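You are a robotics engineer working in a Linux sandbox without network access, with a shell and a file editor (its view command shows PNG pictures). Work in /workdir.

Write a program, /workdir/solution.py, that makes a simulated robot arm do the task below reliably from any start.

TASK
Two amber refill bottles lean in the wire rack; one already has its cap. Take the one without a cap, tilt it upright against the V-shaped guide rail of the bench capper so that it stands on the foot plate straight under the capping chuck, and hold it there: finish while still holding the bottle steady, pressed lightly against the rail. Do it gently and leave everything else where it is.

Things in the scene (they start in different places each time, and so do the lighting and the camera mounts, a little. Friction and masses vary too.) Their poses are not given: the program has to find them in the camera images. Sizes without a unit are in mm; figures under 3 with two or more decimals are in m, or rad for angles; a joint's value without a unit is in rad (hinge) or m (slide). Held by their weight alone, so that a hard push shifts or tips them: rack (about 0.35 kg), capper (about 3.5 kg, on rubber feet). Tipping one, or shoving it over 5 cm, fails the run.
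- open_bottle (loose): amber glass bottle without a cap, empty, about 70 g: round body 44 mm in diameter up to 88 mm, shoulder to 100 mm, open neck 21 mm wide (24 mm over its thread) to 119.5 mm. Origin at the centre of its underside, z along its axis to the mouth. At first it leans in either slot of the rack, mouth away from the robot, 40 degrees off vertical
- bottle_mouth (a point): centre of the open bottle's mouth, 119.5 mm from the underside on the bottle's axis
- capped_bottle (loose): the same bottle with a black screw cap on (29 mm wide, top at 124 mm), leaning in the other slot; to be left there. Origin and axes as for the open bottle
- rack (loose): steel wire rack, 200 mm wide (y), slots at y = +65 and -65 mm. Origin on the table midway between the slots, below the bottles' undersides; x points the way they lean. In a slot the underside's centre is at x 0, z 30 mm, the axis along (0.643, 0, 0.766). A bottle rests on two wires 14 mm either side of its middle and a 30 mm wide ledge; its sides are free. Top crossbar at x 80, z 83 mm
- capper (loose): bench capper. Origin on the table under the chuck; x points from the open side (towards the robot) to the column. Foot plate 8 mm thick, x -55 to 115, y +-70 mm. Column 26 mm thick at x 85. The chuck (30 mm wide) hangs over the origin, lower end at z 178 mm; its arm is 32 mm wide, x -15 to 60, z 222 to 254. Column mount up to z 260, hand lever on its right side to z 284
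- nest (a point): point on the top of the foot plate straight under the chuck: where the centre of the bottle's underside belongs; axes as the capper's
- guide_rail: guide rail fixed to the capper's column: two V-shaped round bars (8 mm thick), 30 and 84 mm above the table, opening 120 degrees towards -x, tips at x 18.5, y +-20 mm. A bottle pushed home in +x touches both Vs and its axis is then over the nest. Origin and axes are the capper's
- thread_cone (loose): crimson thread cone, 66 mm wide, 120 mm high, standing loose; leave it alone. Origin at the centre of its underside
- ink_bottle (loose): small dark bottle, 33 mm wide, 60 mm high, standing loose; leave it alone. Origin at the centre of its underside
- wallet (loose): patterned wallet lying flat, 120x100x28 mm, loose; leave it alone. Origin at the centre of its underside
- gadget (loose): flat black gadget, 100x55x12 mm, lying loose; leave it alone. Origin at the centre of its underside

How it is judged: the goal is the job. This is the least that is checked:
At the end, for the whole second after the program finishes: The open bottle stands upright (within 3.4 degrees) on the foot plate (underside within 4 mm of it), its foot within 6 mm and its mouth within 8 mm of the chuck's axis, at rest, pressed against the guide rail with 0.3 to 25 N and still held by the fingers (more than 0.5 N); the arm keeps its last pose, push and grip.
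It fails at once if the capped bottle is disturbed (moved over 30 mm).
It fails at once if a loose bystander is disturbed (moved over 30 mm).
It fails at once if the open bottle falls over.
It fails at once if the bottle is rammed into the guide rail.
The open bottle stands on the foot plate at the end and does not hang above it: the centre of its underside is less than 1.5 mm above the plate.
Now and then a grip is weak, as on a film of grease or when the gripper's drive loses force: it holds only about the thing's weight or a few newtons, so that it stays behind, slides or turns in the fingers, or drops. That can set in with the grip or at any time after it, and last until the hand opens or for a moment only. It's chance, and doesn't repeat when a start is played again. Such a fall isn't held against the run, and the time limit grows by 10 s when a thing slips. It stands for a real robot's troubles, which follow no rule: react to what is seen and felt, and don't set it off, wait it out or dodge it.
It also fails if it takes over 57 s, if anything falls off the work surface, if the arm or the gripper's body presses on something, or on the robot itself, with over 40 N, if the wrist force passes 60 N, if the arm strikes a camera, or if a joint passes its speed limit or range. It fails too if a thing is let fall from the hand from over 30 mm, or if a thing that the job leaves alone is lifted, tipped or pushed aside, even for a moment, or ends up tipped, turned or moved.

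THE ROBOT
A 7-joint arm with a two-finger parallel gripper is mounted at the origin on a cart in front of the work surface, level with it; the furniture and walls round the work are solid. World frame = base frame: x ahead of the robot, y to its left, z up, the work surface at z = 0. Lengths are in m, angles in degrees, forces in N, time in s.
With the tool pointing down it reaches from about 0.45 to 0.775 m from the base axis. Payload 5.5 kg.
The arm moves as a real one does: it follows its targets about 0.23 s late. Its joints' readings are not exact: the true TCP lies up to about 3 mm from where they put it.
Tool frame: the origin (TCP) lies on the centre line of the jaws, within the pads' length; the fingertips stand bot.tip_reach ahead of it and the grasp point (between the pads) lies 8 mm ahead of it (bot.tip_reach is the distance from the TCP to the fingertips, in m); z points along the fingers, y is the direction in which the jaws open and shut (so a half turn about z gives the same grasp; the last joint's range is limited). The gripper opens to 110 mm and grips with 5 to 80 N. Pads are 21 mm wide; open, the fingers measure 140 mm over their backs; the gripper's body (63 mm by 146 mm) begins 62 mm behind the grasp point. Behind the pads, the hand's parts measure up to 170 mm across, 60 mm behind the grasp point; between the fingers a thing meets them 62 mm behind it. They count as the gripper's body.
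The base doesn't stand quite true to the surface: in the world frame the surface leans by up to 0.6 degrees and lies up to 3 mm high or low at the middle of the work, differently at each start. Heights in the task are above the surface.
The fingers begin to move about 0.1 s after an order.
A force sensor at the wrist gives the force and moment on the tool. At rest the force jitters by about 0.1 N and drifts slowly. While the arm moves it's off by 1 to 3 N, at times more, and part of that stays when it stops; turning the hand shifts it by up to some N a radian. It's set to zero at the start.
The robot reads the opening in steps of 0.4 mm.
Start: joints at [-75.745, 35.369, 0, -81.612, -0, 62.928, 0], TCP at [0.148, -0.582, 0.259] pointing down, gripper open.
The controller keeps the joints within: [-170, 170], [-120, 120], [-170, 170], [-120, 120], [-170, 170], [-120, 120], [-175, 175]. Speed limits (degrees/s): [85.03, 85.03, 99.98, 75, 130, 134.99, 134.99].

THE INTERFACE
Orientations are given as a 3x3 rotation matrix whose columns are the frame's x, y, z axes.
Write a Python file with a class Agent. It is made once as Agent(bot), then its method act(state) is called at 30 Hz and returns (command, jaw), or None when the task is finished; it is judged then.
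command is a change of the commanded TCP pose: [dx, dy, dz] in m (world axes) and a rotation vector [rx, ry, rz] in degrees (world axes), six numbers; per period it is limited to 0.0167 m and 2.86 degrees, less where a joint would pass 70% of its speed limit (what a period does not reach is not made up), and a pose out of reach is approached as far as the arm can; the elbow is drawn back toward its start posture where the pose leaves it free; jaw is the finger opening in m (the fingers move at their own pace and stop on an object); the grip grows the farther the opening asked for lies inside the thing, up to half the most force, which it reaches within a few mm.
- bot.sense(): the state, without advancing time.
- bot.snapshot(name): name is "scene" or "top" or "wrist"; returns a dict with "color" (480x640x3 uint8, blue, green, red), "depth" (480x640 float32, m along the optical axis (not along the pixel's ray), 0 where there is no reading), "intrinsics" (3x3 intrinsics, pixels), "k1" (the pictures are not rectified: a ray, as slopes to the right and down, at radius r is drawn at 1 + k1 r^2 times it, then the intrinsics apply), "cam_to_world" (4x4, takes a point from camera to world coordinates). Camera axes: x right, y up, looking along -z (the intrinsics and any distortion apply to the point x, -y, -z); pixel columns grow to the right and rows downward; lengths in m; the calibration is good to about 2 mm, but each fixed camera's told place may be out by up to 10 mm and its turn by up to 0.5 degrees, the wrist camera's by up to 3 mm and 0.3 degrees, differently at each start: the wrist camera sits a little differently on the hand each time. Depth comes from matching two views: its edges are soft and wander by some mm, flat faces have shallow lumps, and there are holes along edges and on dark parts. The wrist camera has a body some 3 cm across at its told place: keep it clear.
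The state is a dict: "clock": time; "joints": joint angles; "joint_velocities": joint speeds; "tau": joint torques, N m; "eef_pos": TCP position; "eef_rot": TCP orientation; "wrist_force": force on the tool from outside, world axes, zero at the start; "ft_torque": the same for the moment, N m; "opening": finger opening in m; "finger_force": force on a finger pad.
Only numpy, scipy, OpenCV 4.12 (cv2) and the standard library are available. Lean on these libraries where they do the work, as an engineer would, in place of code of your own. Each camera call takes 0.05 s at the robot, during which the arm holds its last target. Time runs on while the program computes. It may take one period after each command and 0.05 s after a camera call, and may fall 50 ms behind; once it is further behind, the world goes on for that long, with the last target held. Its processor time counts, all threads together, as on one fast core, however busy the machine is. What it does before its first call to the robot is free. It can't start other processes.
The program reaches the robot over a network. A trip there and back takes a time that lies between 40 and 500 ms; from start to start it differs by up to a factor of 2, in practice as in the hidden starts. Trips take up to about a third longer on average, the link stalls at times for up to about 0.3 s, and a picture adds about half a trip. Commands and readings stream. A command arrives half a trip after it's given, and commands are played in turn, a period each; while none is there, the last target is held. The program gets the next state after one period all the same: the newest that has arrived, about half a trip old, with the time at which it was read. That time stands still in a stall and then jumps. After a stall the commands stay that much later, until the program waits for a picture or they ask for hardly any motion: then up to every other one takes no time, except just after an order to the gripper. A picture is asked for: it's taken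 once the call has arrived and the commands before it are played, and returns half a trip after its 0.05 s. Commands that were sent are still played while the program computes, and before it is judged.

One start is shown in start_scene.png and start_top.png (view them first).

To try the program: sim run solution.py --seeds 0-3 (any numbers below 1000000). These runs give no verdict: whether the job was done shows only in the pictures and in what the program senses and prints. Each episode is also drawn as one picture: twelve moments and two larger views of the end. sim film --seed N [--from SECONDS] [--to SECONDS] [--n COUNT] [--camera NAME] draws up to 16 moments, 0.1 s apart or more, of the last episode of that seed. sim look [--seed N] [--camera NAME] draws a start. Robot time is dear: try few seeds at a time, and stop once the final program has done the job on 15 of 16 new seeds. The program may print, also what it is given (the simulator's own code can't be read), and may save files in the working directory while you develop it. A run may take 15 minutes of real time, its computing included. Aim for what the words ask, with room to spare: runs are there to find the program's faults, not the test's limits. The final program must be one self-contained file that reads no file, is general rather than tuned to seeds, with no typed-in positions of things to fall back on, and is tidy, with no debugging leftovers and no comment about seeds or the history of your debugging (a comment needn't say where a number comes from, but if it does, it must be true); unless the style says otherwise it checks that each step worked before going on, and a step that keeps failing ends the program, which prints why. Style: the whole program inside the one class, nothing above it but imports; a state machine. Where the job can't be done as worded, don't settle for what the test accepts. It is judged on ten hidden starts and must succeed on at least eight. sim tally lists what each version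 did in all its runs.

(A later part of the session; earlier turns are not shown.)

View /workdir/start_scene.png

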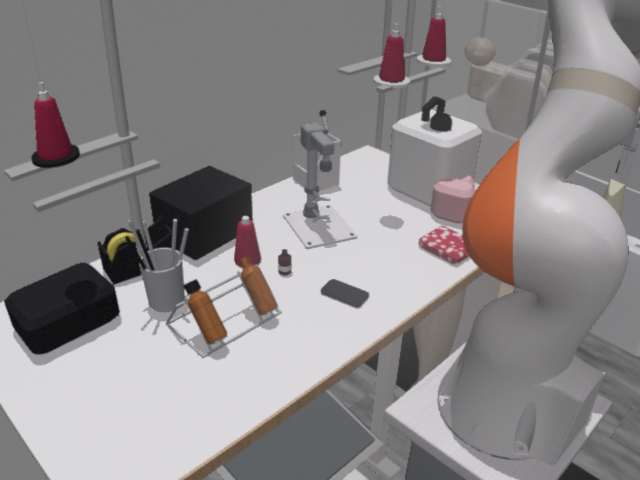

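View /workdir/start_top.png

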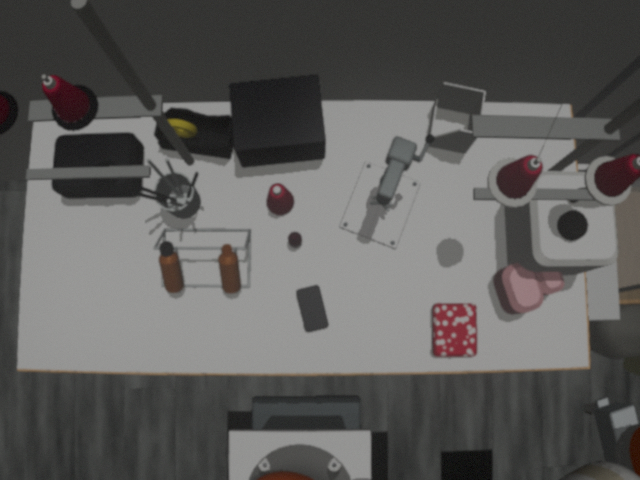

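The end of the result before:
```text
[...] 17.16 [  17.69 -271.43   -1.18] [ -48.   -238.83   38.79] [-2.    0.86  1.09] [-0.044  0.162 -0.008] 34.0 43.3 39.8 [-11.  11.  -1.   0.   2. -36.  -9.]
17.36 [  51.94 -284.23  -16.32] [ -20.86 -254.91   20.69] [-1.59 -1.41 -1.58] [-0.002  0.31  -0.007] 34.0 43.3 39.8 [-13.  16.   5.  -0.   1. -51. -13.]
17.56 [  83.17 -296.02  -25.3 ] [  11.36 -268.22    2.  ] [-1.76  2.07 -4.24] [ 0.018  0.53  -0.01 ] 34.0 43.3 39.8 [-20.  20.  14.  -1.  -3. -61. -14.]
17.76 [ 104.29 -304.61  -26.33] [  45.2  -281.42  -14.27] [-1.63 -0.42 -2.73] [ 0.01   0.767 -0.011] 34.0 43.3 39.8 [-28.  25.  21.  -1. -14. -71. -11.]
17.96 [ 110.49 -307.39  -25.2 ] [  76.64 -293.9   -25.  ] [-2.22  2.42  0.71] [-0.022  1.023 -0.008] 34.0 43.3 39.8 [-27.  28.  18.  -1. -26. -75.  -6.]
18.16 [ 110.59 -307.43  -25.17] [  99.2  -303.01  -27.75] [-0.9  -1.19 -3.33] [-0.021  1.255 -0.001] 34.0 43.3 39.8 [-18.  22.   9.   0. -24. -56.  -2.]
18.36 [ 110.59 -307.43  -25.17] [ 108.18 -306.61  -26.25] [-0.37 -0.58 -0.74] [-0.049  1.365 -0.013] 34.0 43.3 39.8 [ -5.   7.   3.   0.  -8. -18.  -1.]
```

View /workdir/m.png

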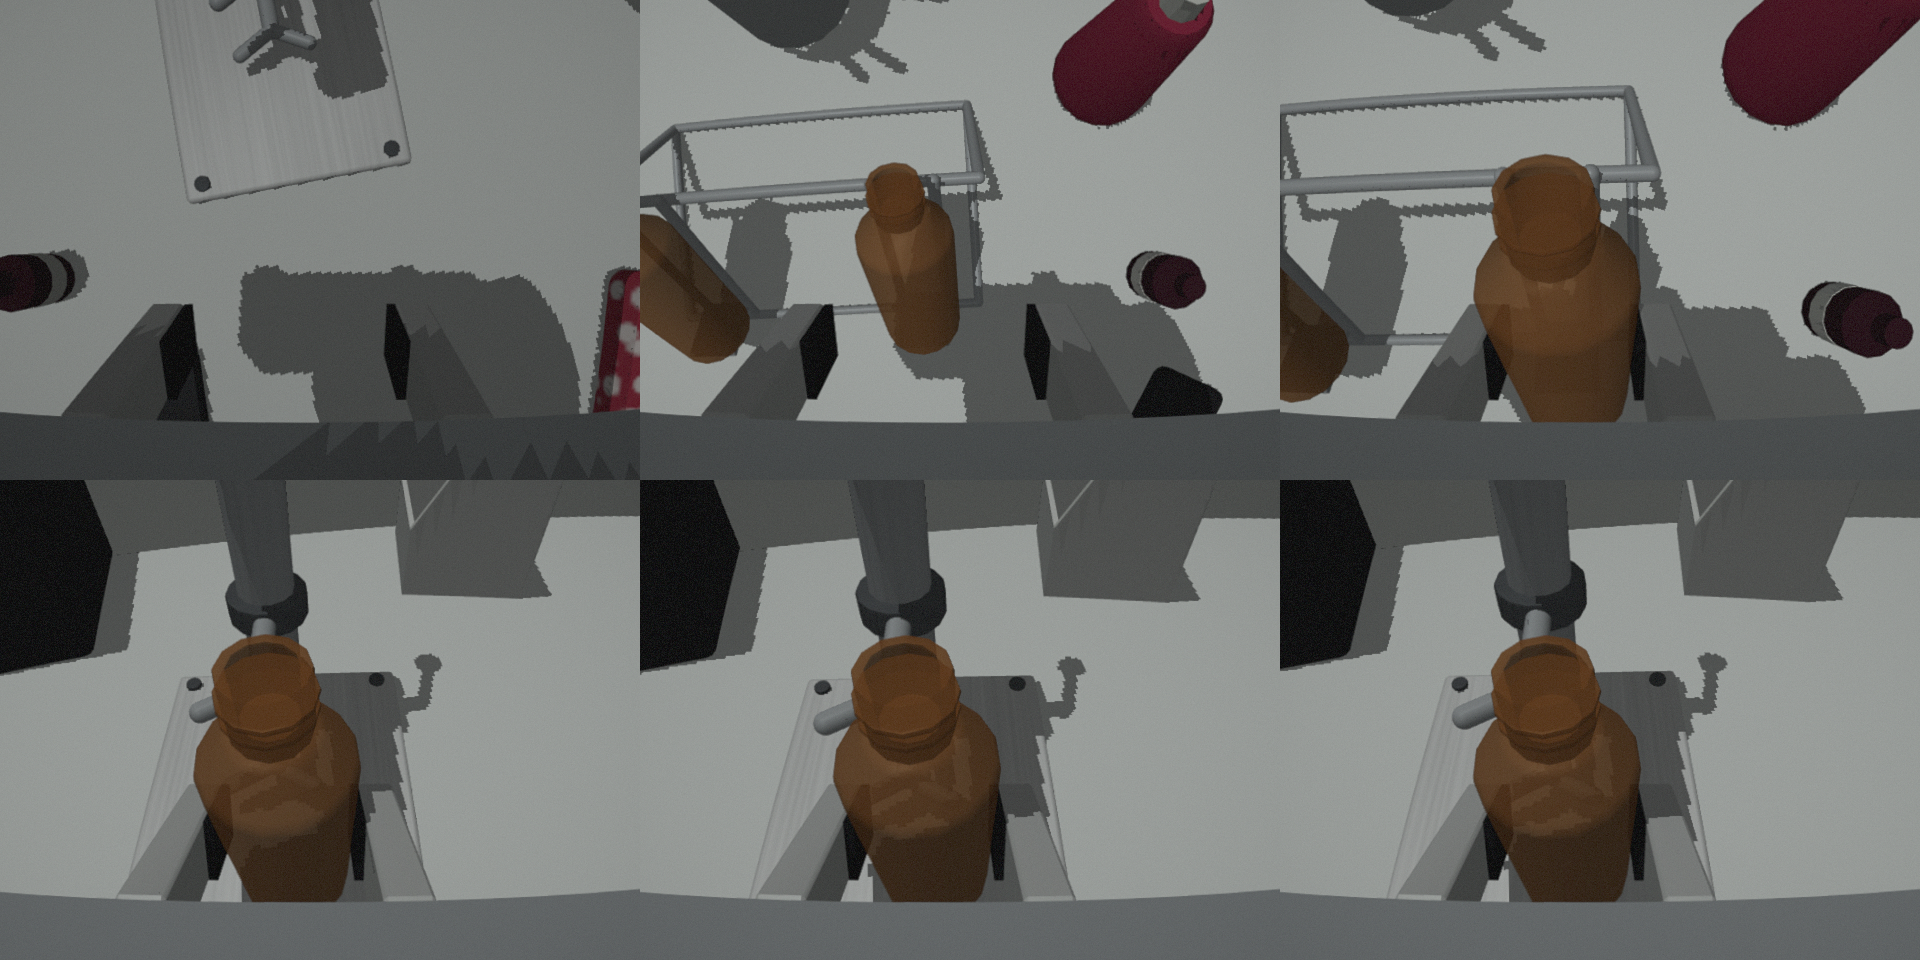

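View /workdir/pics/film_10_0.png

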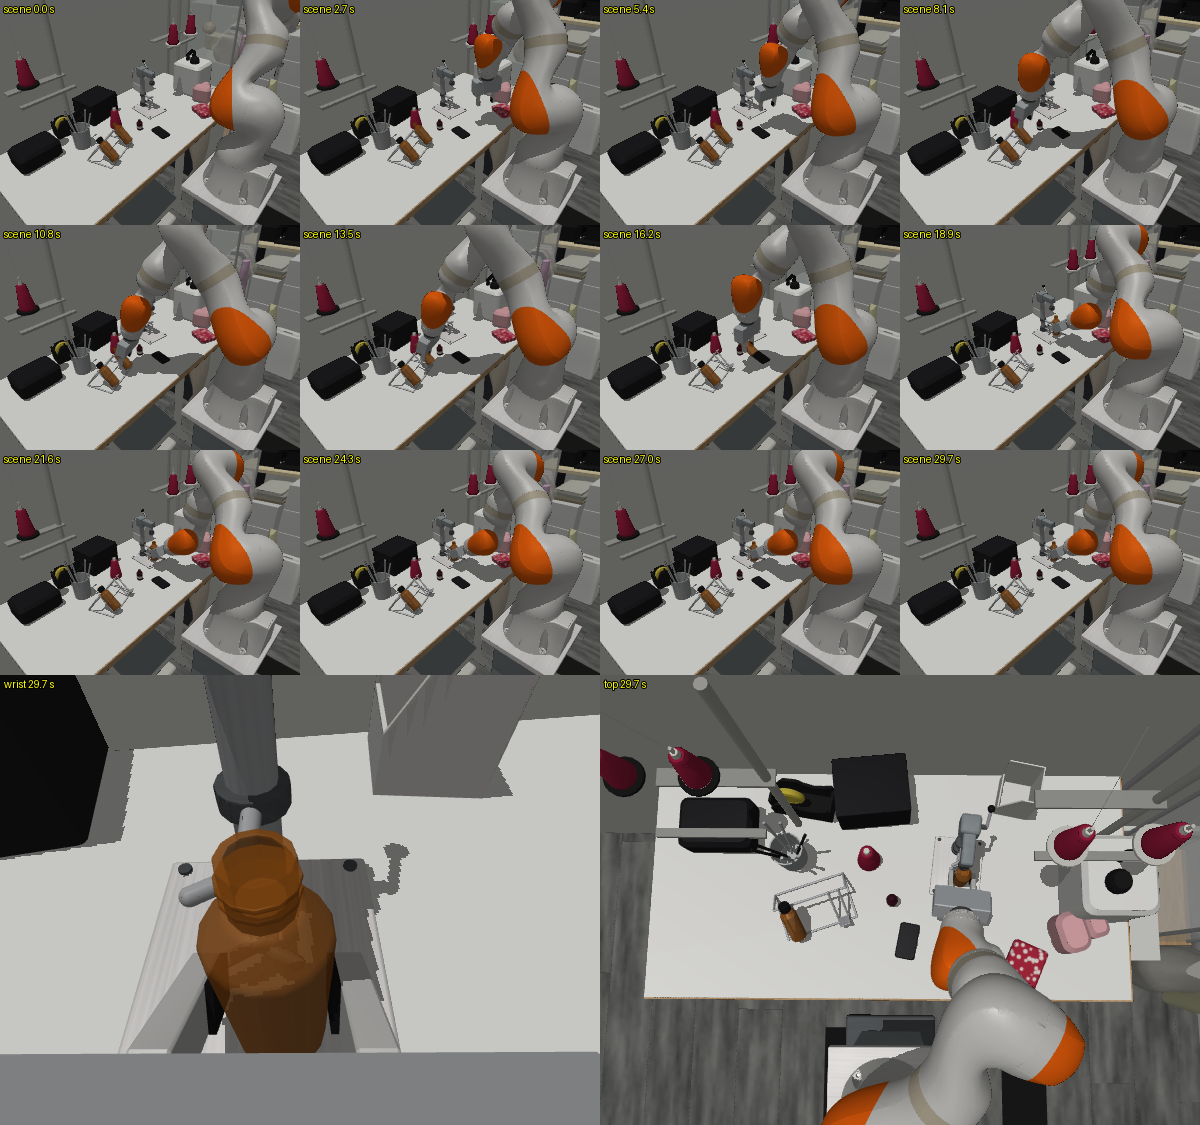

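```bash
cd /workdir; cat > solution.py <<'E'
import cv2
import numpy as np
from scipy.optimize import least_squares
from scipy.spatial.transform import Rotation


class Agent:
    """Takes the open bottle from the rack and holds it upright in the capper's guide rail.

    A state machine: each state is a generator that yields once per control period and
    returns the name of the next state.

        survey > view_capper > approach > grasp > lift > carry > align > land > press > verify

    and, when a step or the grip fails: assess, put_back, set_down, release, search, regrip.

    Units are m, rad, N and s.
    A hand pose is (x, y, z, yaw, roll, tilt): the TCP and the ZXY Euler angles of the hand,
    all zero when it points down with the camera on its +x side.
    A bottle pose is (foot, axis): the centre of the underside and the direction to the mouth.
    """

    class Failure(Exception):
        """The job cannot go on."""

    class Interrupted(Exception):
        """A move was cut short by a bump or by the loss of the bottle."""

    PERIOD = 1 / 30
    UP = np.array([0.0, 0.0, 1.0])
    MAX_VISITS = 6                 # to any one state

    # Arm and hand
    SHOULDER = np.array([0.0, 0.0, 0.36])
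    WRIST_TO_TCP = 0.2625
    SPAN = (0.419, 0.79)           # shoulder-to-wrist distances that keep the elbow in its range
    LANE_SPAN = 0.43               # long moves follow a lane close to the base, short of the clutter
    MAX_TWIST = np.radians(150)    # hand yaw off the radial direction
    TILT_RANGE = np.radians([-76, 50])
    POINT_DOWN = Rotation.from_euler("y", np.pi)
    GRASP_DEPTH = 0.008            # from the TCP to the middle of the pads
    JAW_READY, JAW_GRIP = 0.07, 0.034
    FIRM_GRIP = 20.0

    # Bottle; its outline is (height, radius) from the underside round to the inside of the mouth
    OUTLINE = np.array([[0, 0], [0, 22], [88, 22], [100, 10.5], [119.5, 11.5], [119.5, 8], [112.5, 8],
                        [112.5, 0]]) / 1000
    RADIUS, LENGTH = 0.022, 0.1195
    GRIP_HEIGHT = 0.049            # puts the fingers midway between the two Vs

    # Capper, in its own frame
    PLATE_CENTRE, PLATE_HALF, PLATE_TOP = np.array([0.03, 0.0]), np.array([0.085, 0.07]), 0.008
    ARM_TOP = 0.254

    # Stations of the bottle's foot, from the nest
    STANDOFF = np.array([-0.028, 0.0, 0.022])
    NEAR = np.array([-0.006, 0.0, 0.005])
    TOUCH_START = np.array([-0.002, 0.0, 0.002])

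    # Contact
    LAND_FORCE, PRESS_FORCE, BUMP_FORCE = 1.5, 5.0, 10.0
    ADMITTANCE = 5e-5              # m/s per N; low, as the contact is stiff and the loop slow

    def __init__(self, bot):
        self.bot = bot
        self.state = None          # newest robot state
        self.fresh = True          # whether it is newer than the one before
        self.target = None         # hand pose wanted now
        self.sent = None           # hand pose the commands so far add up to
        self.jaw = None
        self.force_zero = None
        self.rays = {}             # per camera: each pixel's ray at unit depth
        self.mount = None          # told pose of the wrist camera in the tool frame
        self.mount_shift = np.zeros(3)
        self.clutter = None        # obstacle points other than the capper and the open bottle
        self.free_spots = None     # clear places on the table
        self.capper = None         # (origin, axes)
        self.bottle = None         # where the open bottle last rested
        self.held = None           # its pose in the tool frame while it is held
        self.grasp = None          # (hover pose, grasp pose)
        self.place_yaw = None      # hand yaw at the nest
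        self.machine = self.run()

    def act(self, state):
        self.fresh = self.state is None or state["clock"] > self.state["clock"]
        self.state = state
        if self.target is None:
            self.target = self.sent = self.measured_pose()
            self.jaw = state["opening"]
        if next(self.machine, "finished") == "finished":
            return None
        turn = (self.rotation(self.target) * self.rotation(self.sent).inv()).as_rotvec(degrees=True)
        command = np.r_[self.target[:3] - self.sent[:3], turn]
        self.sent = self.target
        return command, self.jaw

    def run(self):
        name, visits = "survey", {}
        try:
            while name != "done":
                visits[name] = visits.get(name, 0) + 1
                if visits[name] > self.MAX_VISITS:
                    raise self.Failure("this step keeps failing")
                self.report(name)
                try:
                    name = yield from getattr(self, "state_" + name)()
                except self.Interrupted as reason:
                    if self.held is None and name != "grasp":
                        raise self.Failure(reason)
                    self.report(reason)
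                    name = "release" if self.held is None else "assess"
            self.report("done")
        except self.Failure as reason:
            self.report(f"giving up in '{name}': {reason}")

    def report(self, text):
        print(f"{self.state['clock']:5.1f} s  {text}")

    # ------------------------------------------------------------------ states: the job

    def state_survey(self):
        """Finds the capper, the open bottle and the clutter from above."""
        self.calibrate_wrist_camera()
        view = self.look("top")
        self.capper = self.find_capper_arm(view)
        self.bottle = self.find_open_bottle(view)
        yield
        if self.capper is None or self.bottle is None:
            self.report("the capper or the open bottle is not seen")
            return "survey"
        self.map_table(view)
        return "view_capper"

    def state_view_capper(self):
        """Measures the foot plate from close by, on the way to the rack."""
        self.jaw = self.JAW_READY
        pose = self.lane_pose(self.bearing(self.capper[0]), height=0.13, tilt=np.radians(-17))
        yield from self.travel(self.route(pose), speed=0.33)
        capper = self.fit_capper(self.look("wrist"))
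        if capper is None:
            self.report("the foot plate is not recognised")
            return "view_capper"
        self.capper = capper
        return "approach"

    def state_approach(self):
        """Hovers by the bottle and measures it from close by."""
        self.jaw = self.JAW_READY
        self.choose_grasp()
        yield from self.travel(self.route(self.grasp[0]), speed=0.28)
        seen = yield from self.find_resting_bottle()
        if seen is None:
            self.report("the open bottle is not where it was expected")
            return "search"
        self.bottle = seen
        self.choose_grasp()
        return "grasp" if self.separation(self.target, self.grasp[0]) < 0.04 else "approach"

    def state_grasp(self):
        """Moves the fingers round the bottle and closes them."""
        hover, grasp = self.grasp
        yield from self.travel(self.line(self.target, grasp + 0.6 * (hover - grasp), grasp), speed=0.06)
        if not (yield from self.close_fingers()):
            self.report("no firm grip on the bottle")
            return "release"
        self.held = self.to_tool(self.bottle, self.target)
        return "align" if self.at_nest(self.bottle) and self.choose_place_yaw() else "lift"

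    def state_lift(self):
        """Lifts the bottle just clear and checks that it came along."""
        away = 1.5 * self.UP - 0.5 * self.bottle[1]
        pose = self.within_reach(self.shifted(self.target, 0.015 * away / np.linalg.norm(away)))
        yield from self.travel(self.line(self.target, pose), speed=0.05)
        if self.measure_held(self.look("wrist")) > 0.005 or not self.gripping(self.FIRM_GRIP):
            self.report("the bottle did not follow the hand, or the grip is weak")
            return "put_back"
        return "carry"

    def state_carry(self):
        """Carries the bottle to just before the rail, tilting it upright on the way in."""
        if not self.choose_place_yaw():
            self.report("the bottle cannot be brought to the rail as it is held")
            return "set_down"
        yield from self.travel(self.route(self.nest_pose(self.STANDOFF)), speed=0.17)
        return "align"

    def state_align(self):
        """Measures bottle and capper in the same pictures and brings the foot next to the nest."""
        for station in (self.NEAR, self.TOUCH_START):
            view = self.look("wrist")
            slip = self.measure_held(view)
            if slip == np.inf:
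                return "assess"
            self.capper = self.fit_capper(view) or self.capper
            if slip > 0.004:
                self.report(f"the bottle moved {slip * 1000:.0f} mm in the fingers")
                if self.at_nest(self.to_world(self.held, self.target)):
                    return "regrip"
                if not self.choose_place_yaw():
                    return "set_down"
            yield from self.travel(self.line(self.target, self.nest_pose(station)), speed=0.03)
        return "land"

    def state_land(self):
        """Lowers the bottle until the foot plate is felt."""
        yield from self.wait(0.3)
        self.force_zero = yield from self.mean_force(0.3)
        if not (yield from self.creep(-self.UP, speed=0.0008, limit=0.005, force=2.0)):
            self.report("the foot plate is not felt")
            return "regrip"
        yield from self.comply([0, 0, self.LAND_FORCE], seconds=0.8)
        return "press"

    def state_press(self):
        """Slides the bottle into the Vs and builds up a light push, yielding sideways."""
        if not (yield from self.creep(np.array([1.0, 0, 0]), speed=0.0005, limit=0.005, force=2.0)):
            self.report("the rail is not felt")
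            return "regrip"
        yield from self.comply([-self.PRESS_FORCE, 0, self.LAND_FORCE], seconds=3.0)
        return "verify"

    def state_verify(self):
        """Checks by sight and by feel that the bottle is seated, pressed and firmly held."""
        view = self.look("wrist")
        if self.measure_held(view) == np.inf:
            return "assess"
        foot, axis = self.from_nest(self.to_world(self.held, view["hand"]))
        lean = np.degrees(np.arccos(min(axis[2], 1.0)))
        yield from self.wait(0.2)
        force = ((yield from self.mean_force(0.3)) - self.force_zero) @ self.capper[1]
        self.report(f"foot {np.round(foot * 1000, 1)} mm from the nest, lean {lean:.1f} deg, "
                    f"force {np.round(force, 1)} N, grip {self.state['finger_force']:.0f} N")
        seated = np.hypot(*foot[:2]) < 0.0035 and foot[2] < 0.002 and lean < 2.0
        pressed = abs(force[0] + self.PRESS_FORCE) < 2.0
        return "done" if seated and pressed and self.gripping(self.FIRM_GRIP) else "regrip"

    # ------------------------------------------------------------------ states: recovery

    def state_assess(self):
        """Finds out whether the bottle is still in the hand."""
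        yield from self.settle()
        if not (self.gripping() and self.measure_held(self.look("wrist")) < np.inf):
            return "release"
        foot, axis = self.to_world(self.held, self.target)
        if self.at_nest((foot, axis)):
            return "regrip"
        return "put_back" if np.linalg.norm(foot - self.bottle[0]) < 0.025 else "carry"

    def state_put_back(self):
        """Lowers the bottle to where it was picked up, for a new grip."""
        if self.gripping():
            foot, _ = self.to_world(self.held, self.target)
            drop = np.clip(foot[2] - self.bottle[0][2] - 0.003, 0, 0.015)
            back = self.grasp[1] - self.target
            yield from self.travel(self.line(self.target, self.target + back * drop / 0.015), speed=0.03)
        return "release"

    def state_set_down(self):
        """Puts the bottle on a clear spot of the table, so that it can be gripped the right way."""
        pose = self.plan_set_down()
        above = self.within_reach(self.shifted(pose, 0.04 * self.UP))
        yield from self.travel(np.vstack([self.route(above), self.line(above, pose)]), speed=0.17)
        self.bottle = self.to_world(self.held, pose)
        return "release"

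    def state_release(self):
        """Opens the hand and looks for the bottle nearby."""
        self.held, self.jaw = None, self.JAW_READY
        yield from self.wait_until(lambda: self.state["opening"] > self.JAW_READY - 0.003, 1.5)
        seen = yield from self.find_resting_bottle()
        if seen is None:
            return "search"
        self.bottle = seen
        return "approach"

    def state_search(self):
        """Looks for the bottle with the fixed cameras, moving the arm aside if it may hide it."""
        for camera in ("scene", "top"):
            seen = self.find_open_bottle(self.look(camera))
            if seen is not None:
                self.bottle = seen
                return "approach"
        here = self.bearing(self.target)
        yield from self.travel(self.route(self.lane_pose(here - 0.8 if here > -0.6 else 0.6, 0.22)), speed=0.33)
        return "search"

    def state_regrip(self):
        """Takes a new grip on the bottle while it stands on the foot plate."""
        if self.measure_held(self.look("wrist")) == np.inf:
            return "assess"
        if not self.at_nest(self.to_world(self.held, self.target)):
            return "align"
        ease = self.capper[1] @ [-0.001, 0, 0.0005]
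        yield from self.travel(self.line(self.target, self.shifted(self.target, ease)), speed=0.01)
        self.jaw = 2 * self.RADIUS + 0.012
        yield from self.wait_until(lambda: self.state["opening"] > self.jaw - 0.002, 1.5)
        if not (yield from self.close_fingers()):
            return "regrip" if self.gripping() else "release"
        self.measure_held(self.look("wrist"))
        return "align" if self.choose_place_yaw() else "release"

    # ------------------------------------------------------------------ poses

    def rotation(self, pose):
        return Rotation.from_euler("ZXY", pose[..., 3:]) * self.POINT_DOWN

    def make_pose(self, position, axes):
        angles = (Rotation.from_matrix(axes) * self.POINT_DOWN.inv()).as_euler("ZXY")
        azimuth = self.bearing(position)
        angles[0] = azimuth + (angles[0] - azimuth + np.pi) % (2 * np.pi) - np.pi
        return np.r_[position, angles]

    def measured_pose(self):
        return self.make_pose(self.state["eef_pos"], self.state["eef_rot"])

    @staticmethod
    def bearing(vector):
        return np.arctan2(vector[..., 1], vector[..., 0])

    @staticmethod
    def shifted(pose, shift):
        return np.r_[pose[:3] + shift, pose[3:]]

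    @staticmethod
    def separation(a, b):
        """Distance between hand poses, a turn counting as its arc at 0.2 m."""
        step = b - a
        return np.maximum(np.linalg.norm(step[..., :3], axis=-1), 0.2 * np.linalg.norm(step[..., 3:], axis=-1))

    def to_tool(self, bottle, pose):
        back = self.rotation(pose).inv()
        return back.apply(bottle[0] - pose[:3]), back.apply(bottle[1])

    def to_world(self, held, pose):
        rotation = self.rotation(pose)
        return pose[:3] + rotation.apply(held[0]), rotation.apply(held[1])

    def from_nest(self, bottle):
        origin, axes = self.capper
        return (bottle[0] - origin) @ axes - self.PLATE_TOP * self.UP, bottle[1] @ axes

    def at_nest(self, bottle):
        """Whether the bottle is upright and down on the foot plate, before the rail."""
        foot, axis = self.from_nest(bottle)
        return np.hypot(*foot[:2]) < 0.04 and foot[2] < 0.0035 and axis[2] > np.cos(np.radians(7))

    def wrist(self, pose):
        """The wrist's centre, from the shoulder."""
        return pose[..., :3] - self.WRIST_TO_TCP * self.rotation(pose).apply(self.UP) - self.SHOULDER

    def reach_margin(self, poses):
        """How far the worst of the poses lies inside the usable range; negative outside."""
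        wrist = self.wrist(poses)
        span, tilt = np.linalg.norm(wrist, axis=-1), poses[..., 5]
        twist = np.abs(poses[..., 3] - self.bearing(wrist))
        return np.min([span - self.SPAN[0], self.SPAN[1] - span, self.MAX_TWIST - twist,
                       tilt - self.TILT_RANGE[0], self.TILT_RANGE[1] - tilt])

    def within_reach(self, pose):
        """The pose, pushed outwards if the elbow would fold too far."""
        wrist = self.wrist(pose)
        span = np.linalg.norm(wrist)
        return self.shifted(pose, wrist * (max(span, self.SPAN[0]) / span - 1))

    def lane_pose(self, azimuth, height, tilt=0.0):
        rise = height + self.WRIST_TO_TCP * np.cos(tilt) - self.SHOULDER[2]
        radius = np.sqrt(self.LANE_SPAN ** 2 - rise ** 2) - self.WRIST_TO_TCP * np.sin(tilt)
        return np.array([radius * np.cos(azimuth), radius * np.sin(azimuth), height, azimuth, 0.0, tilt])

    def holding_pose(self, bottle, yaw):
        """The hand pose of about the given yaw that brings the held bottle to the given pose."""
        rotation, _ = Rotation.align_vectors([bottle[1], [-np.sin(yaw), np.cos(yaw), 0]], [self.held[1], [0, 1, 0]],
                                             weights=[np.inf, 1])
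        return self.make_pose(bottle[0] - rotation.apply(self.held[0]), rotation.as_matrix())

    def nest_pose(self, station, yaw=None):
        origin, axes = self.capper
        foot = origin + axes @ (self.PLATE_TOP * self.UP + station)
        return self.holding_pose((foot, axes[:, 2]), self.place_yaw if yaw is None else yaw)

    # ------------------------------------------------------------------ planning

    @staticmethod
    def line(*poses):
        return np.vstack([np.linspace(a, b, 12) for a, b in zip(poses, poses[1:])])

    def arc(self, *poses):
        """A path along which the wrist swings round the shoulder, so that the elbow stays in range."""
        poses = np.array(poses)
        wrist = self.wrist(poses)
        span = np.linalg.norm(wrist, axis=1)
        path = self.line(*np.c_[span, self.bearing(wrist), np.arcsin(wrist[:, 2] / span), poses[:, 3:]])
        span, azimuth, elevation = path[:, :3].T
        wrist = span * [np.cos(elevation) * np.cos(azimuth), np.cos(elevation) * np.sin(azimuth), np.sin(elevation)]
        path[:, :3] = self.SHOULDER + wrist.T + self.WRIST_TO_TCP * self.rotation(path).apply(self.UP)
        return path

    def ramp(self, pose):
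        """A path from a pose to the lane: direct, or rising first if that leaves more room."""
        height = max(pose[2], 0.17 if self.held is None else 0.11 + max(self.held[0][2], 0.035))
        lane = self.lane_pose(self.bearing(pose), height)
        raised = self.within_reach(self.shifted(pose, (height - pose[2]) * self.UP))
        return max(self.arc(pose, lane), self.arc(pose, raised, lane),
                   key=lambda path: min(self.clearance(path[3::2], with_bottle=True), 0.01))

    def route(self, goal):
        """A path from the present target to the goal; a long one follows the lane."""
        if self.separation(self.target, goal) < 0.08:
            return self.arc(self.target, goal)
        out, back = self.ramp(self.target), self.ramp(goal)[::-1]
        return np.vstack([out, self.arc(out[-1], back[0]), back])

    def capper_points(self):
        """Points on the capper's chuck, arm, column, lever and two Vs."""
        boxes = [((-15, -15, 178), (15, 15, 222)), ((-15, -16, 222), (60, 16, 254)), ((65, -20, 0), (105, 20, 260)),
                 ((50, -70, 220), (120, -20, 284)), ((15, -23, 26), (34, 23, 34)), ((15, -23, 80), (34, 23, 88))]
        points = [np.stack(np.meshgrid(*np.linspace(low, high, 5).T), -1).reshape(-1, 3) for low, high in boxes]
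        return self.capper[0] + np.vstack(points) / 1000 @ self.capper[1].T

    def clearance(self, poses, opening=None, with_bottle=False):
        """Least distance from fingers, hand, wrist and camera to the known obstacles.

        With with_bottle, the open bottle counts too: as part of the hand if held, else as an obstacle.
        """
        finger = (opening or max(self.jaw, 2 * self.RADIUS)) / 2 + 0.0075
        centres = [[0, finger, -0.017], [0, -finger, -0.017], [0, 0, -0.092], [0, 0, -0.165], [0, 0, -0.265],
                   self.mount[:3, 3]]
        halves = [[0.011, 0.008, 0.038], [0.011, 0.008, 0.038], [0.032, 0.085, 0.04], [0.045, 0.045, 0.035],
                  [0.07, 0.07, 0.065], [0.016] * 3]
        obstacles = [self.clutter, self.capper_points()]
        if with_bottle and self.held is not None:
            centres += [self.held[0] + height * self.held[1] for height in (0.018, 0.045, 0.075, 0.108)]
            halves += [[0.018] * 3] * 3 + [[0.01] * 3]
        elif with_bottle:
            ring = Rotation.from_rotvec(np.outer(np.arange(8) * np.pi / 4, self.bottle[1]))
            ring = ring.apply(np.linalg.svd(self.bottle[1][None])[2][1])
            obstacles += [self.bottle[0] + height * self.bottle[1] + radius * ring
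                          for height, radius in [*self.OUTLINE[1:5], (0.03, self.RADIUS), (0.06, self.RADIUS)]]
        obstacles, least = np.vstack(obstacles), 0.03
        for pose, axes in zip(poses, self.rotation(poses).as_matrix()):
            local = (obstacles - pose[:3]) @ axes
            local = local[np.all(np.abs(local - [0, 0, -0.13]) < [0.12, 0.12, 0.23], axis=1)]
            least = self.box_distance(local[:, None] - np.array(centres), np.array(halves)).min(initial=least)
        return least

    def plan_grasp(self, foot, axis):
        """The best (hover pose, grasp pose) for a bottle, or None.

        The fingers slant towards the foot, so that with the bottle upright the hand comes
        down at that slant: clear of the table, and with the camera short of the chuck.
        """
        yaws = self.bearing(foot) + np.radians(np.arange(-90, 91, 15)) if axis[2] > 0.95 else [self.bearing(axis)]
        centre = foot + self.GRIP_HEIGHT * axis + (0.004 * self.UP if axis[2] < 0.3 else 0)
        best, best_score = None, -np.inf
        for yaw in yaws:
            front = np.cross([-np.sin(yaw), np.cos(yaw), 0.0], axis)
            front /= np.linalg.norm(front)
            side = np.cross(axis, front)
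            for slant in (35, 38, 42, 28, 20):
                along = np.cos(np.radians(slant)) * front - np.sin(np.radians(slant)) * axis
                grasp = self.make_pose(centre - self.GRASP_DEPTH * along,
                                       np.column_stack([np.cross(side, along), side, along]))
                hover = self.within_reach(self.shifted(grasp, -0.07 * along))
                margin = self.reach_margin(grasp)
                if margin < 0 or np.linalg.norm(hover - grasp) < 0.045:
                    continue
                room = self.clearance(np.linspace(hover, grasp, 3), self.JAW_READY)
                score = (min(room, 0.012) + min(margin, 0.006) - 0.0002 * abs(slant - 35)
                         - 0.001 * abs(grasp[3] - self.target[3]))
                if room > 0 and score > best_score:
                    best, best_score = (hover, grasp), score
        return best

    def choose_grasp(self):
        """Plans the grasp; a lying bottle that points the wrong way is taken from its other end."""
        foot, axis = self.bottle
        self.grasp = self.plan_grasp(foot, axis)
        if self.grasp is None and axis[2] < 0.3:
            self.grasp = self.plan_grasp(foot + 2 * self.GRIP_HEIGHT * axis, -axis)
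        if self.grasp is None:
            raise self.Failure("there is no clear grasp within reach")

    def choose_place_yaw(self):
        """Chooses the hand's yaw at the nest.  Returns whether the present grip allows any."""
        facing = self.bearing(self.capper[1][:, 0])
        best_score = -np.inf
        for turn in np.radians(np.arange(-36, 37, 6)):
            ends = np.array([self.nest_pose(station, facing + turn) for station in (self.STANDOFF, np.zeros(3))])
            if self.reach_margin(ends) < 0 or ends[1, 2] < self.capper[0][2] + 0.035:
                continue
            entry = self.arc(self.lane_pose(self.bearing(ends[0]), 0.145), *ends)
            room = self.clearance(entry[5::3], 2 * self.RADIUS)
            score = min(room, 0.02) - 0.01 * abs(turn)
            if room > 0.004 and score > best_score:
                best_score, self.place_yaw = score, facing + turn
        return best_score > -np.inf

    def plan_set_down(self):
        """A hand pose that leaves the bottle on a clear spot nearby, ready for a proper grasp."""
        origin, axes = self.capper
        order = np.argsort(np.linalg.norm(self.free_spots[:, :2] - self.target[:2], axis=1))
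        for spot in self.free_spots[order[:30]]:
            spot = spot + (0.004 - (spot - origin) @ axes[:, 2]) * self.UP
            for yaw in self.bearing(spot) + np.radians([0, -45, 45, -80, 80, -110, 110, -135, 135]):
                ahead = np.array([np.cos(yaw), np.sin(yaw), 0.0])
                lying = [(spot + self.RADIUS * self.UP - self.LENGTH / 2 * axis, axis) for axis in (ahead, -ahead)]
                for bottle in [(spot, self.UP), *lying]:
                    pose = self.holding_pose(bottle, yaw)
                    if (self.reach_margin(pose) > 0 and self.clearance(pose[None], self.JAW_READY) > 0.015
                            and self.plan_grasp(bottle[0] - 0.01 * spot / np.linalg.norm(spot), bottle[1])):
                        return pose
        raise self.Failure("there is no place to set the bottle down")

    # ------------------------------------------------------------------ motion and touch

    def gripping(self, force=0.0):
        return abs(self.state["opening"] - 2 * self.RADIUS) < 0.003 and self.state["finger_force"] >= force

    def check_grip(self):
        if self.held is not None and not self.gripping():
            raise self.Interrupted("the bottle left the fingers")

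    def close_fingers(self):
        """Closes the fingers gradually.  Returns whether they hold the bottle's body firmly."""
        for self.jaw in np.arange(self.jaw, self.JAW_GRIP, -0.0015):
            yield
        self.jaw = self.JAW_GRIP
        return (yield from self.wait_until(lambda: self.gripping(self.FIRM_GRIP), 1.2))

    def wait(self, seconds):
        for _ in range(round(seconds / self.PERIOD)):
            yield

    def wait_until(self, condition, seconds):
        for _ in range(round(seconds / self.PERIOD)):
            if condition():
                break
            yield
        return condition()

    def settle(self):
        """Waits for the arm.  If it stops short of the target, takes over its pose and returns False."""
        start = self.state["clock"]
        while self.separation(self.measured_pose(), self.target) > 0.0003:
            waited = self.state["clock"] - start
            if waited > 3 or (waited > 1.2 and np.abs(self.state["joint_velocities"]).max() < 0.4):
                self.target = self.sent = self.measured_pose()
                return False
            yield
        return True

    def follow(self, path, speed):
        """Streams a path with rounded corners, slower where the elbow has to turn fast."""
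        elbow = 2 * np.abs(np.diff(np.linalg.norm(self.wrist(path), axis=1)))
        steps = np.maximum(self.separation(path[:-1], path[1:]), elbow) + 1e-9
        ticks = np.r_[0, np.cumsum(steps)] / (speed * self.PERIOD)
        window = np.hanning(15)
        samples = np.arange(1 - len(window), ticks[-1] + len(window))
        stream = np.column_stack([np.convolve(np.interp(samples, ticks, column), window / window.sum(), "valid")
                                  for column in path.T])
        rest = self.state["wrist_force"]
        for self.target in stream:
            yield
            self.check_grip()
            if np.linalg.norm(self.state["wrist_force"] - rest) > self.BUMP_FORCE:
                self.target = self.measured_pose()
                yield from self.settle()
                raise self.Interrupted("the hand bumped into something")

    def travel(self, path, speed):
        """Follows a path and makes up what the arm's speed limits left undone."""
        for _ in range(3):
            yield from self.follow(path, speed)
            if (yield from self.settle()):
                return
            self.report(f"the arm stopped {self.separation(self.target, path[-1]) * 1000:.1f} mm short")
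            path, speed = self.line(self.target, path[-1]), min(speed, 0.05)
        raise self.Failure("the arm does not reach its goal")

    def mean_force(self, seconds):
        readings = []
        for _ in self.wait(seconds):
            yield
            readings.append(self.state["wrist_force"])
        return np.mean(readings, axis=0)

    def contact_force(self):
        """The force on the bottle, in the capper's axes."""
        return (self.state["wrist_force"] - self.force_zero) @ self.capper[1]

    def nudge(self, velocity):
        """One period's motion in the capper's axes; none while the readings stall."""
        if self.fresh:
            self.target = self.shifted(self.target, self.capper[1] @ velocity * self.PERIOD)
        yield
        self.check_grip()

    def creep(self, direction, speed, limit, force):
        """Moves along a capper axis until the force resists.  Returns whether it did within the limit."""
        start, heading = self.target[:3], self.capper[1] @ direction
        while (self.target[:3] - start) @ heading < limit:
            felt = self.contact_force()
            if -felt @ direction > force:
                lead = (self.target[:3] - self.state["eef_pos"]) @ heading
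                self.target = self.shifted(self.target, -max(lead - 0.00008, 0) * heading)
                yield from self.wait(0.5)
                return True
            stay_down = self.ADMITTANCE * (felt[2] - self.LAND_FORCE) * self.UP
            yield from self.nudge(speed * direction + stay_down)
        return False

    def comply(self, force, seconds):
        """Steers the contact force towards the given one."""
        for _ in self.wait(seconds):
            yield from self.nudge(self.ADMITTANCE * (self.contact_force() - force))

    # ------------------------------------------------------------------ vision

    def look(self, camera):
        """Takes a picture and returns its world points, with masks of valid, smooth and amber pixels."""
        shot = self.bot.snapshot(camera)
        depth, pose = shot["depth"], np.array(shot["cam_to_world"], float)
        if camera not in self.rays:
            pixels = np.mgrid[:depth.shape[1], :depth.shape[0]].T.astype(np.float32)
            slopes = cv2.undistortPoints(pixels.reshape(-1, 1, 2), np.array(shot["intrinsics"], float),
                                         np.array([shot["k1"], 0, 0, 0])).reshape(pixels.shape)
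            self.rays[camera] = np.dstack([slopes[..., 0], -slopes[..., 1], -np.ones_like(depth)])
        view = {"close": camera == "wrist", "told": pose.copy(), "focal": shot["intrinsics"][0][0]}
        if view["close"] and self.mount is not None:
            tool = pose @ np.linalg.inv(self.mount)
            pose[:3, 3] += tool[:3, :3] @ self.mount_shift
            view["hand"] = self.make_pose(tool[:3, 3], tool[:3, :3])
        spread = cv2.morphologyEx(depth, cv2.MORPH_GRADIENT, np.ones((3, 3), np.uint8))
        amber = cv2.inRange(cv2.cvtColor(shot["color"], cv2.COLOR_BGR2HSV), (7, 80, 25), (20, 255, 255))
        view.update(points=cv2.transform(self.rays[camera] * depth[..., None], pose[:3]), eye=pose[:3, 3],
                    valid=depth > 0, smooth=(depth > 0) & (spread < 0.025 * depth), amber=amber > 0)
        return view

    def calibrate_wrist_camera(self):
        """Finds the camera's sideways mounting error from the open pads, which lie symmetrically."""
        self.mount = None
        view = self.look("wrist")
        tool = np.eye(4)
        tool[:3, :3], tool[:3, 3] = self.state["eef_rot"], self.state["eef_pos"]
        self.mount = np.linalg.inv(tool) @ view["told"]
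        x, y, z = ((view["points"][view["valid"]] - tool[:3, 3]) @ tool[:3, :3]).T
        pads = (np.abs(x) < 0.005) & (z > 0) & (z < 0.014) & (np.abs(np.abs(y) - self.state["opening"] / 2) < 0.006)
        faces = y[pads & (y > 0)], y[pads & (y < 0)]
        if min(map(len, faces)) > 30:
            self.mount_shift[1] = -(np.median(faces[0]) + np.median(faces[1])) / 2

    @staticmethod
    def morph(mask, operation, size):
        return cv2.morphologyEx(mask.astype(np.uint8), operation, np.ones((size, size), np.uint8)) > 0

    @staticmethod
    def blobs(mask, least):
        count, labels, stats, _ = cv2.connectedComponentsWithStats(mask.astype(np.uint8))
        return [labels == i for i in range(1, count) if stats[i, cv2.CC_STAT_AREA] >= least]

    @staticmethod
    def one_per_cell(points, size):
        return points[np.unique(np.floor(points / size), axis=0, return_index=True)[1]]

    @staticmethod
    def box_distance(offsets, half):
        """Signed distance to a box, given offsets from its centre."""
        over = np.abs(offsets) - half
        return np.linalg.norm(np.maximum(over, 0), axis=-1) + np.minimum(over.max(axis=-1), 0)

    def plate_distance(self, local):
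        """Signed distance to the foot plate's outline, of points in the capper's frame."""
        return self.box_distance(local[:, :2] - self.PLATE_CENTRE, self.PLATE_HALF)

    def bottle_distance(self, points, bottle):
        """Distance of points to a bottle's surface."""
        offsets = points - bottle[0]
        height = offsets @ bottle[1]
        section = np.c_[height, np.linalg.norm(offsets - np.outer(height, bottle[1]), axis=1)]
        edges, offsets = np.diff(self.OUTLINE, axis=0), section[:, None] - self.OUTLINE[:-1]
        along = np.clip((offsets * edges).sum(-1) / (edges * edges).sum(-1), 0, 1)
        return np.linalg.norm(offsets - along[..., None] * edges, axis=-1).min(axis=1)

    def fit_bottle(self, points, centre, axis):
        """Fits the bottle's surface to points, from a guess.  Returns (mean misfit, bottle pose)."""
        across = np.linalg.svd(axis[None])[2][1:]

        def unpack(x):
            direction = axis + x[3:] @ across / 0.05
            direction /= np.linalg.norm(direction)
            return centre + x[:3] - self.GRIP_HEIGHT * direction, direction

        fit = least_squares(lambda x: self.bottle_distance(points, unpack(x)), np.zeros(5), x_scale=0.01,
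                            loss="soft_l1", f_scale=0.001, ftol=1e-4, max_nfev=25)
        return fit.fun.mean(), unpack(fit.x)

    def find_open_bottle(self, view, expected=None):
        """The pose of the bottle whose neck shows amber all the way up, or None."""
        close, height = view["close"], view["points"][..., 2]
        mask = view["amber"] & view["valid"] & (height > 0.01) & (height < (0.3 if close else 0.16))
        mask = self.morph(self.morph(mask, cv2.MORPH_CLOSE, 3), cv2.MORPH_ERODE, 5 if close else 3)
        best, best_length = None, self.LENGTH - 0.009
        for blob in self.blobs(mask, 1000 if close else 120):
            points = view["points"][blob & view["valid"]].astype(float)
            sample = points[::1 + len(points) // (1200 if close else 350)]
            centre = sample.mean(axis=0)
            _, spread, directions = np.linalg.svd(sample - centre, full_matrices=False)
            if spread[0] / np.sqrt(len(sample)) > 0.05:
                continue
            centre += 0.016 * (centre - view["eye"]) / np.linalg.norm(centre - view["eye"])
            guesses = [(centre, directions[0]), (centre, -directions[0]), (centre - 0.03 * self.UP, self.UP)]
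            if expected is not None:
                guesses.insert(0, (expected[0] + self.GRIP_HEIGHT * expected[1], expected[1]))
            fits = []
            for guess in guesses:
                fits.append(self.fit_bottle(sample, *guess))
                if fits[-1][0] < 0.0007:
                    break
            misfit, bottle = min(fits, key=lambda fit: fit[0])
            length = np.percentile((points - bottle[0]) @ bottle[1], 99)
            if misfit < (0.0012 if close else 0.0035) and length > best_length:
                best, best_length = bottle, length
        return best

    def find_resting_bottle(self):
        """The open bottle's pose from the wrist camera, or None.  A lying one must have stopped rolling."""
        seen = self.find_open_bottle(self.look("wrist"), self.bottle)
        for _ in range(8):
            if seen is None or seen[1][2] > 0.3:
                break
            yield from self.wait(0.25)
            before, seen = seen, self.find_open_bottle(self.look("wrist"), seen)
            if seen is not None and np.linalg.norm(seen[0] - before[0]) < 0.0012:
                break
        return seen

    def measure_held(self, view):
        """Updates the bottle's pose in the hand.  Returns how far it has moved there, inf if it is gone."""
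        expected = self.to_world(self.held, view["hand"])
        seen = self.find_open_bottle(view, expected)
        if seen is None:
            return np.inf
        foot, axis = self.to_tool(seen, view["hand"])
        if np.linalg.norm(np.cross(self.GRASP_DEPTH * self.UP - foot, axis)) > self.RADIUS:
            return np.inf
        self.held = foot, axis
        shift = seen[0] - expected[0]
        return max(np.linalg.norm(shift), np.linalg.norm(shift + self.LENGTH * (seen[1] - expected[1])))

    def find_capper_arm(self, view):
        """A rough capper pose from the narrow bar that its arm and column mount make from above."""
        points = view["points"]
        level = view["valid"] & (np.abs(points[..., 2] - self.ARM_TOP) < 0.022)
        level = self.morph(self.morph(level, cv2.MORPH_CLOSE, 3), cv2.MORPH_OPEN, 7)
        best, best_error = None, 0.045
        for blob in self.blobs(level, 300):
            top = points[blob & view["smooth"]].astype(float)
            if len(top) < 100 or top[:, 2].std() > 0.008:
                continue
            centre = top[:, :2].mean(axis=0)
            ahead = np.linalg.svd(top[:, :2] - centre, full_matrices=False)[2][0]
            axes = Rotation.from_euler("z", self.bearing(ahead * np.sign(ahead @ centre))).as_matrix()
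            low, high = np.percentile((top[:, :2] - centre) @ axes[:2, :2], [1, 99], axis=0)
            error = np.abs(high - low - [0.115, 0.04]).sum()
            if error < best_error:
                best, best_error = (np.r_[centre, 0.0] + (low[0] + 0.015) * axes[:, 0], axes), error
        return best

    def fit_capper(self, view):
        """Refines the capper's pose from the step between table and foot plate, or returns None."""
        origin, axes = self.capper
        usable = view["smooth"] & ~self.morph(view["amber"], cv2.MORPH_DILATE, 15)
        points = (view["points"][::2, ::2][usable[::2, ::2]] - origin) @ axes
        points = points[(self.plate_distance(points) < 0.06) & (np.abs(points[:, 2]) < 0.025)]
        outside = self.plate_distance(points)
        if min((outside > 0.02).sum(), (outside < -0.02).sum()) < 200:
            return None

        # Table and plate are parallel planes, one plate's thickness apart.
        design = np.c_[points[:, :2], np.ones(len(points))]
        plane = np.array([0, 0, np.median(points[outside > 0.02, 2])])
        for tolerance in (0.003, 0.002, 0.0015):
            on_plate = points[:, 2] - design @ plane > self.PLATE_TOP / 2
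            level = points[:, 2] - self.PLATE_TOP * on_plate
            flat = np.abs(level - design @ plane) < tolerance
            plane = np.linalg.lstsq(design[flat], level[flat], rcond=None)[0]

        # Plate points lie inside the outline; table points, and the sight lines to them, outside.
        points, on_plate = points[flat], on_plate[flat]
        sight = (view["eye"] - origin) @ axes - points
        grazing = points + sight * self.PLATE_TOP / sight[:, 2:]

        def misplaced(x, chosen):
            turn = Rotation.from_euler("z", x[2] / 0.1).as_matrix()
            direct, passing = (self.plate_distance((p[chosen] - [x[0], x[1], 0]) @ turn) for p in (points, grazing))
            return np.where(on_plate[chosen], direct, -np.minimum(direct, passing))

        x = np.zeros(3)
        for band, margin in ((0.03, 0.008), (0.006, 0.0025)):
            chosen = np.flatnonzero(np.abs(misplaced(x, slice(None))) < band)
            chosen = chosen[::1 + len(chosen) // 2500]
            if len(chosen) < 100:
                return None
            x = least_squares(lambda x: np.maximum(misplaced(x, chosen) + margin, 0), x, x_scale=0.01,
                              loss="soft_l1", f_scale=margin, ftol=1e-5, max_nfev=30).x
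        if np.mean(misplaced(x, chosen) > 0.002) > 0.05:
            return None
        normal, ahead = [-plane[0], -plane[1], 1.0], [np.cos(x[2] / 0.1), np.sin(x[2] / 0.1), 0]
        turn, _ = Rotation.align_vectors([normal, ahead], [self.UP, [1, 0, 0]], weights=[np.inf, 1])
        return origin + axes @ np.r_[x[:2], plane @ [x[0], x[1], 1]], axes @ turn.as_matrix()

    def map_table(self, view):
        """Notes the obstacles in front of the robot and the clear spots between them."""
        points = view["points"].astype(float)
        ahead = view["valid"] & (points[..., 0] > 0.26) & (np.hypot(points[..., 0], points[..., 1]) < 0.9)
        design = np.dstack([points[..., :2], np.ones(ahead.shape)])
        height = points[..., 2]
        for tolerance in (0.025, 0.006):
            table = ahead & (np.abs(height) < tolerance)
            height = height - design @ np.linalg.lstsq(design[table][::10], height[table][::10], rcond=None)[0]
        points[..., 2] = height

        bare = self.morph(ahead & (np.abs(height) < 0.005), cv2.MORPH_CLOSE, 5)
        room = cv2.distanceTransform(bare.astype(np.uint8), cv2.DIST_L2, 5) * view["eye"][2] / view["focal"]
        self.free_spots = self.one_per_cell(points[(room > 0.075) & view["valid"]] * [1, 1, 0], 0.04)

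        clutter = self.one_per_cell(points[ahead & view["smooth"] & (height > 0.015)], 0.012)
        self.clutter = clutter[(self.plate_distance((clutter - self.capper[0]) @ self.capper[1]) > 0)
                               & (self.bottle_distance(clutter, self.bottle) > 0.02)]
E
cat > off.py <<'E'
from util import *
from solution import Agent
import time,sys
for f in sys.argv[1:]:
    d=pickle.load(open(f,'rb')); S=d['shots']
    class B:
        def snapshot(s,n): return S[s.k][2]
    b=B(); a=Agent(b); b.k=0; a.state=d['log'][0][0]; a.target=a.measured_pose(); a.jaw=.07
    t=time.time(); a.calibrate_wrist_camera(); b.k=1;v=a.look('top'); a.capper=a.find_capper_arm(v); a.bottle=a.find_open_bottle(v); a.map_table(v)
    print(f,a.mount_shift,a.capper[0],len(a.clutter),len(a.free_spots),time.time()-t)
    for b.k in range(2,len(S)):
        v=a.look(S[b.k][0]); t=time.time(); c=a.fit_capper(v); t1=time.time()
        if c: a.capper=c; print(b.k,'capper',c[0],c[1][:,2],np.degrees(a.bearing(c[1][:,0])).round(2),round(t1-t,3))
        h=S[b.k][4]; bt=a.find_open_bottle(v,a.to_world(h,v['hand']) if h else a.bottle)
        if bt and 'hand' in v: print(b.k,'bottle',*a.to_tool(bt,v['hand']),*a.from_nest(bt),round(time.time()-t1,3))
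E
python3 off.py d/r*
```

```bash
cd /workdir; sim run dev.py --seeds 2-5
```

```text
d/r1799216489.70.pkl [0.     0.0006 0.    ] [ 0.6192 -0.1893  0.    ] 3440 95 0.6948699951171875
2 capper [ 0.61   -0.1899  0.0032] [-0.0012 -0.0042  1.    ] -6.92 0.11
3 bottle [0.0451 0.0105 0.1117] [-0.7999  0.0361 -0.599 ] [-0.16    0.2976  0.022 ] [0.5788 0.2742 0.768 ] 0.24
4 bottle [ 0.0381 -0.0005  0.0347] [-0.8222  0.0153 -0.5689] [-0.1608  0.2816  0.0426] [0.576  0.2831 0.7669] 0.208
5 capper [ 0.6068 -0.1916  0.0008] [0.0028 0.0046 1.    ] -6.87 0.098
5 bottle [ 0.0381 -0.0005  0.0347] [-0.8217  0.0147 -0.5697] [-0.0165 -0.0115  0.0146] [ 0.0019 -0.0176  0.9998] 0.059
6 capper [ 0.6091 -0.1934  0.0009] [0.0028 0.0048 1.    ] -6.05 0.084
6 bottle [ 0.0381 -0.0003  0.0347] [-0.82    0.0135 -0.5723] [-0.0029 -0.0116  0.0044] [ 0.001  -0.0021  1.    ] 0.057
7 capper [ 0.6128 -0.1949  0.0008] [0.0027 0.0046 1.    ] -5.72 0.085
7 bottle [ 0.0381 -0.0006  0.0348] [-0.8196  0.0154 -0.5728] [-0.0028 -0.0113  0.0004] [0.0005 0.0032 1.    ] 0.079
d/r1799216501.55.pkl [ 0.     -0.0025  0.    ] [ 0.6072 -0.1888  0.    ] 3432 95 0.7773017883300781
2 capper [ 0.6078 -0.2037 -0.0006] [0.0079 0.0049 1.    ] -12.8 0.12
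3 bottle [0.0299 0.0029 0.104 ] [-0.8061 -0.02   -0.5915] [-0.2512  0.4446  0.0244] [0.5474 0.335  0.7669] 0.255
4 bottle [ 0.0387 -0.      0.0332] [-0.8163  0.0007 -0.5777] [-0.2515  0.4281  0.0461] [0.5448 0.3303 0.7708] 0.376
5 capper [ 0.605  -0.2051 -0.0022] [0.0121 0.0124 0.9999] -12.84 0.079
5 bottle [ 0.0389 -0.0003  0.0331] [-0.8173  0.0041 -0.5762] [-0.0158 -0.0112  0.0137] [ 0.0051 -0.0182  0.9998] 0.04
6 capper [ 0.6078 -0.2074 -0.002 ] [0.0121 0.0127 0.9998] -12.08 0.081
6 bottle [0.0396 0.0001 0.0344] [-0.8141 -0.0005 -0.5807] [-0.0033 -0.0102  0.0041] [ 0.0024 -0.0165  0.9999] 0.07
7 capper [ 0.6217 -0.2152 -0.0019] [0.0112 0.0128 0.9999] -10.29 0.108
7 bottle [ 0.0396 -0.      0.0346] [-0.8121  0.0009 -0.5835] [-0.0013 -0.0066  0.0009] [-0.0003 -0.012   0.9999] 0.07
```

```text
seed 2: ran (37.54 s, 0.22 s of it while the program computed)
  peaks (forces smoothed over 0.04 s; joint_speed as a share of its limit): {'wrist_N': 4.35, 'joint_speed': 0.52}
  printed:
      0.0 s  survey
      0.4 s  view_capper
      4.3 s  approach
      6.9 s  grasp
     10.2 s  lift
     11.4 s  carry
     15.8 s  align
     20.0 s  land
     23.7 s  press
     35.4 s  verify
     36.1 s  foot [ 2.  -0.2  0.8] mm from the nest, lean 0.1 deg, force [-4.  -0.4  2.2] N, grip 40 N
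     36.1 s  done
    d/r1799216902.25.pkl
    joints [ -76.   13.  -16. -119.  -23.  -42.   -0.] [ 17.  56.  21. -82.   9.  63.  41.]
seed 3: ran (37.88 s, 0.1 s of it while the program computed)
  peaks (forces smoothed over 0.04 s; joint_speed as a share of its limit): {'wrist_N': 4.43, 'joint_speed': 0.47}
  printed:
      0.0 s  survey
      0.5 s  view_capper
      4.3 s  approach
      7.1 s  grasp
     10.2 s  lift
     11.4 s  carry
     16.1 s  align
     20.0 s  land
     24.0 s  press
     35.7 s  verify
     36.4 s  foot [2.  0.2 0.4] mm from the nest, lean 0.3 deg, force [-3.9 -1.   2.1] N, grip 40 N
     36.4 s  done
    d/r1799216908.44.pkl
    joints [ -76.   13.   -0. -119.  -30.  -34.  -27.] [  9.  62.  33. -82.   0.  63.  31.]
seed 4: ran (40.29 s, 0.14 s of it while the program computed)
  peaks (forces smoothed over 0.04 s; joint_speed as a share of its limit): {'wrist_N': 4.6, 'joint_speed': 0.49}
  printed:
      0.0 s  survey
      0.4 s  view_capper
      4.2 s  approach
      7.5 s  grasp
     11.0 s  lift
     12.2 s  carry
     17.7 s  align
     21.5 s  land
     25.3 s  press
     38.2 s  verify
     38.9 s  foot [ 2.8 -0.1  0.7] mm from the nest, lean 0.1 deg, force [-4.  -0.7  2.1] N, grip 40 N
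     38.9 s  done
    d/r1799216917.89.pkl
    joints [ -76.   13.   -8. -117.  -24.  -41.   -4.] [ 26.  55.  24. -82.   7.  63.  31.]
seed 5: ran (47.96 s, 0.12 s of it while the program computed)
  peaks (forces smoothed over 0.04 s; joint_speed as a share of its limit): {'wrist_N': 4.12, 'joint_speed': 0.63}
  printed:
      0.0 s  survey
      0.5 s  view_capper
      4.3 s  approach
      7.9 s  the arm stopped 4.0 mm short
      8.8 s  grasp
     12.0 s  lift
     13.2 s  the bottle did not follow the hand, or the grip is weak
     13.2 s  put_back
     14.6 s  release
     14.9 s  approach
     16.5 s  grasp
     19.7 s  lift
     20.9 s  carry
     25.6 s  align
     29.5 s  land
     33.6 s  press
     45.8 s  verify
     46.5 s  foot [ 2.2 -0.1  0.4] mm from the nest, lean 0.1 deg, force [-3.7 -1.   2. ] N, grip 40 N
     46.5 s  done
    d/r1799216948.84.pkl
    joints [ -76.   13.   -4. -117.  -26.  -42.   -0.] [ 24.  55.  22. -82.   1.  63.  52.]
seed 2 drawn, picture: /workdir/pics/film_14_2.png
seed 3 drawn, picture: /workdir/pics/film_14_3.png
seed 4 drawn, picture: /workdir/pics/film_14_4.png
seed 5 drawn, picture: /workdir/pics/film_14_5.png
4 run
```

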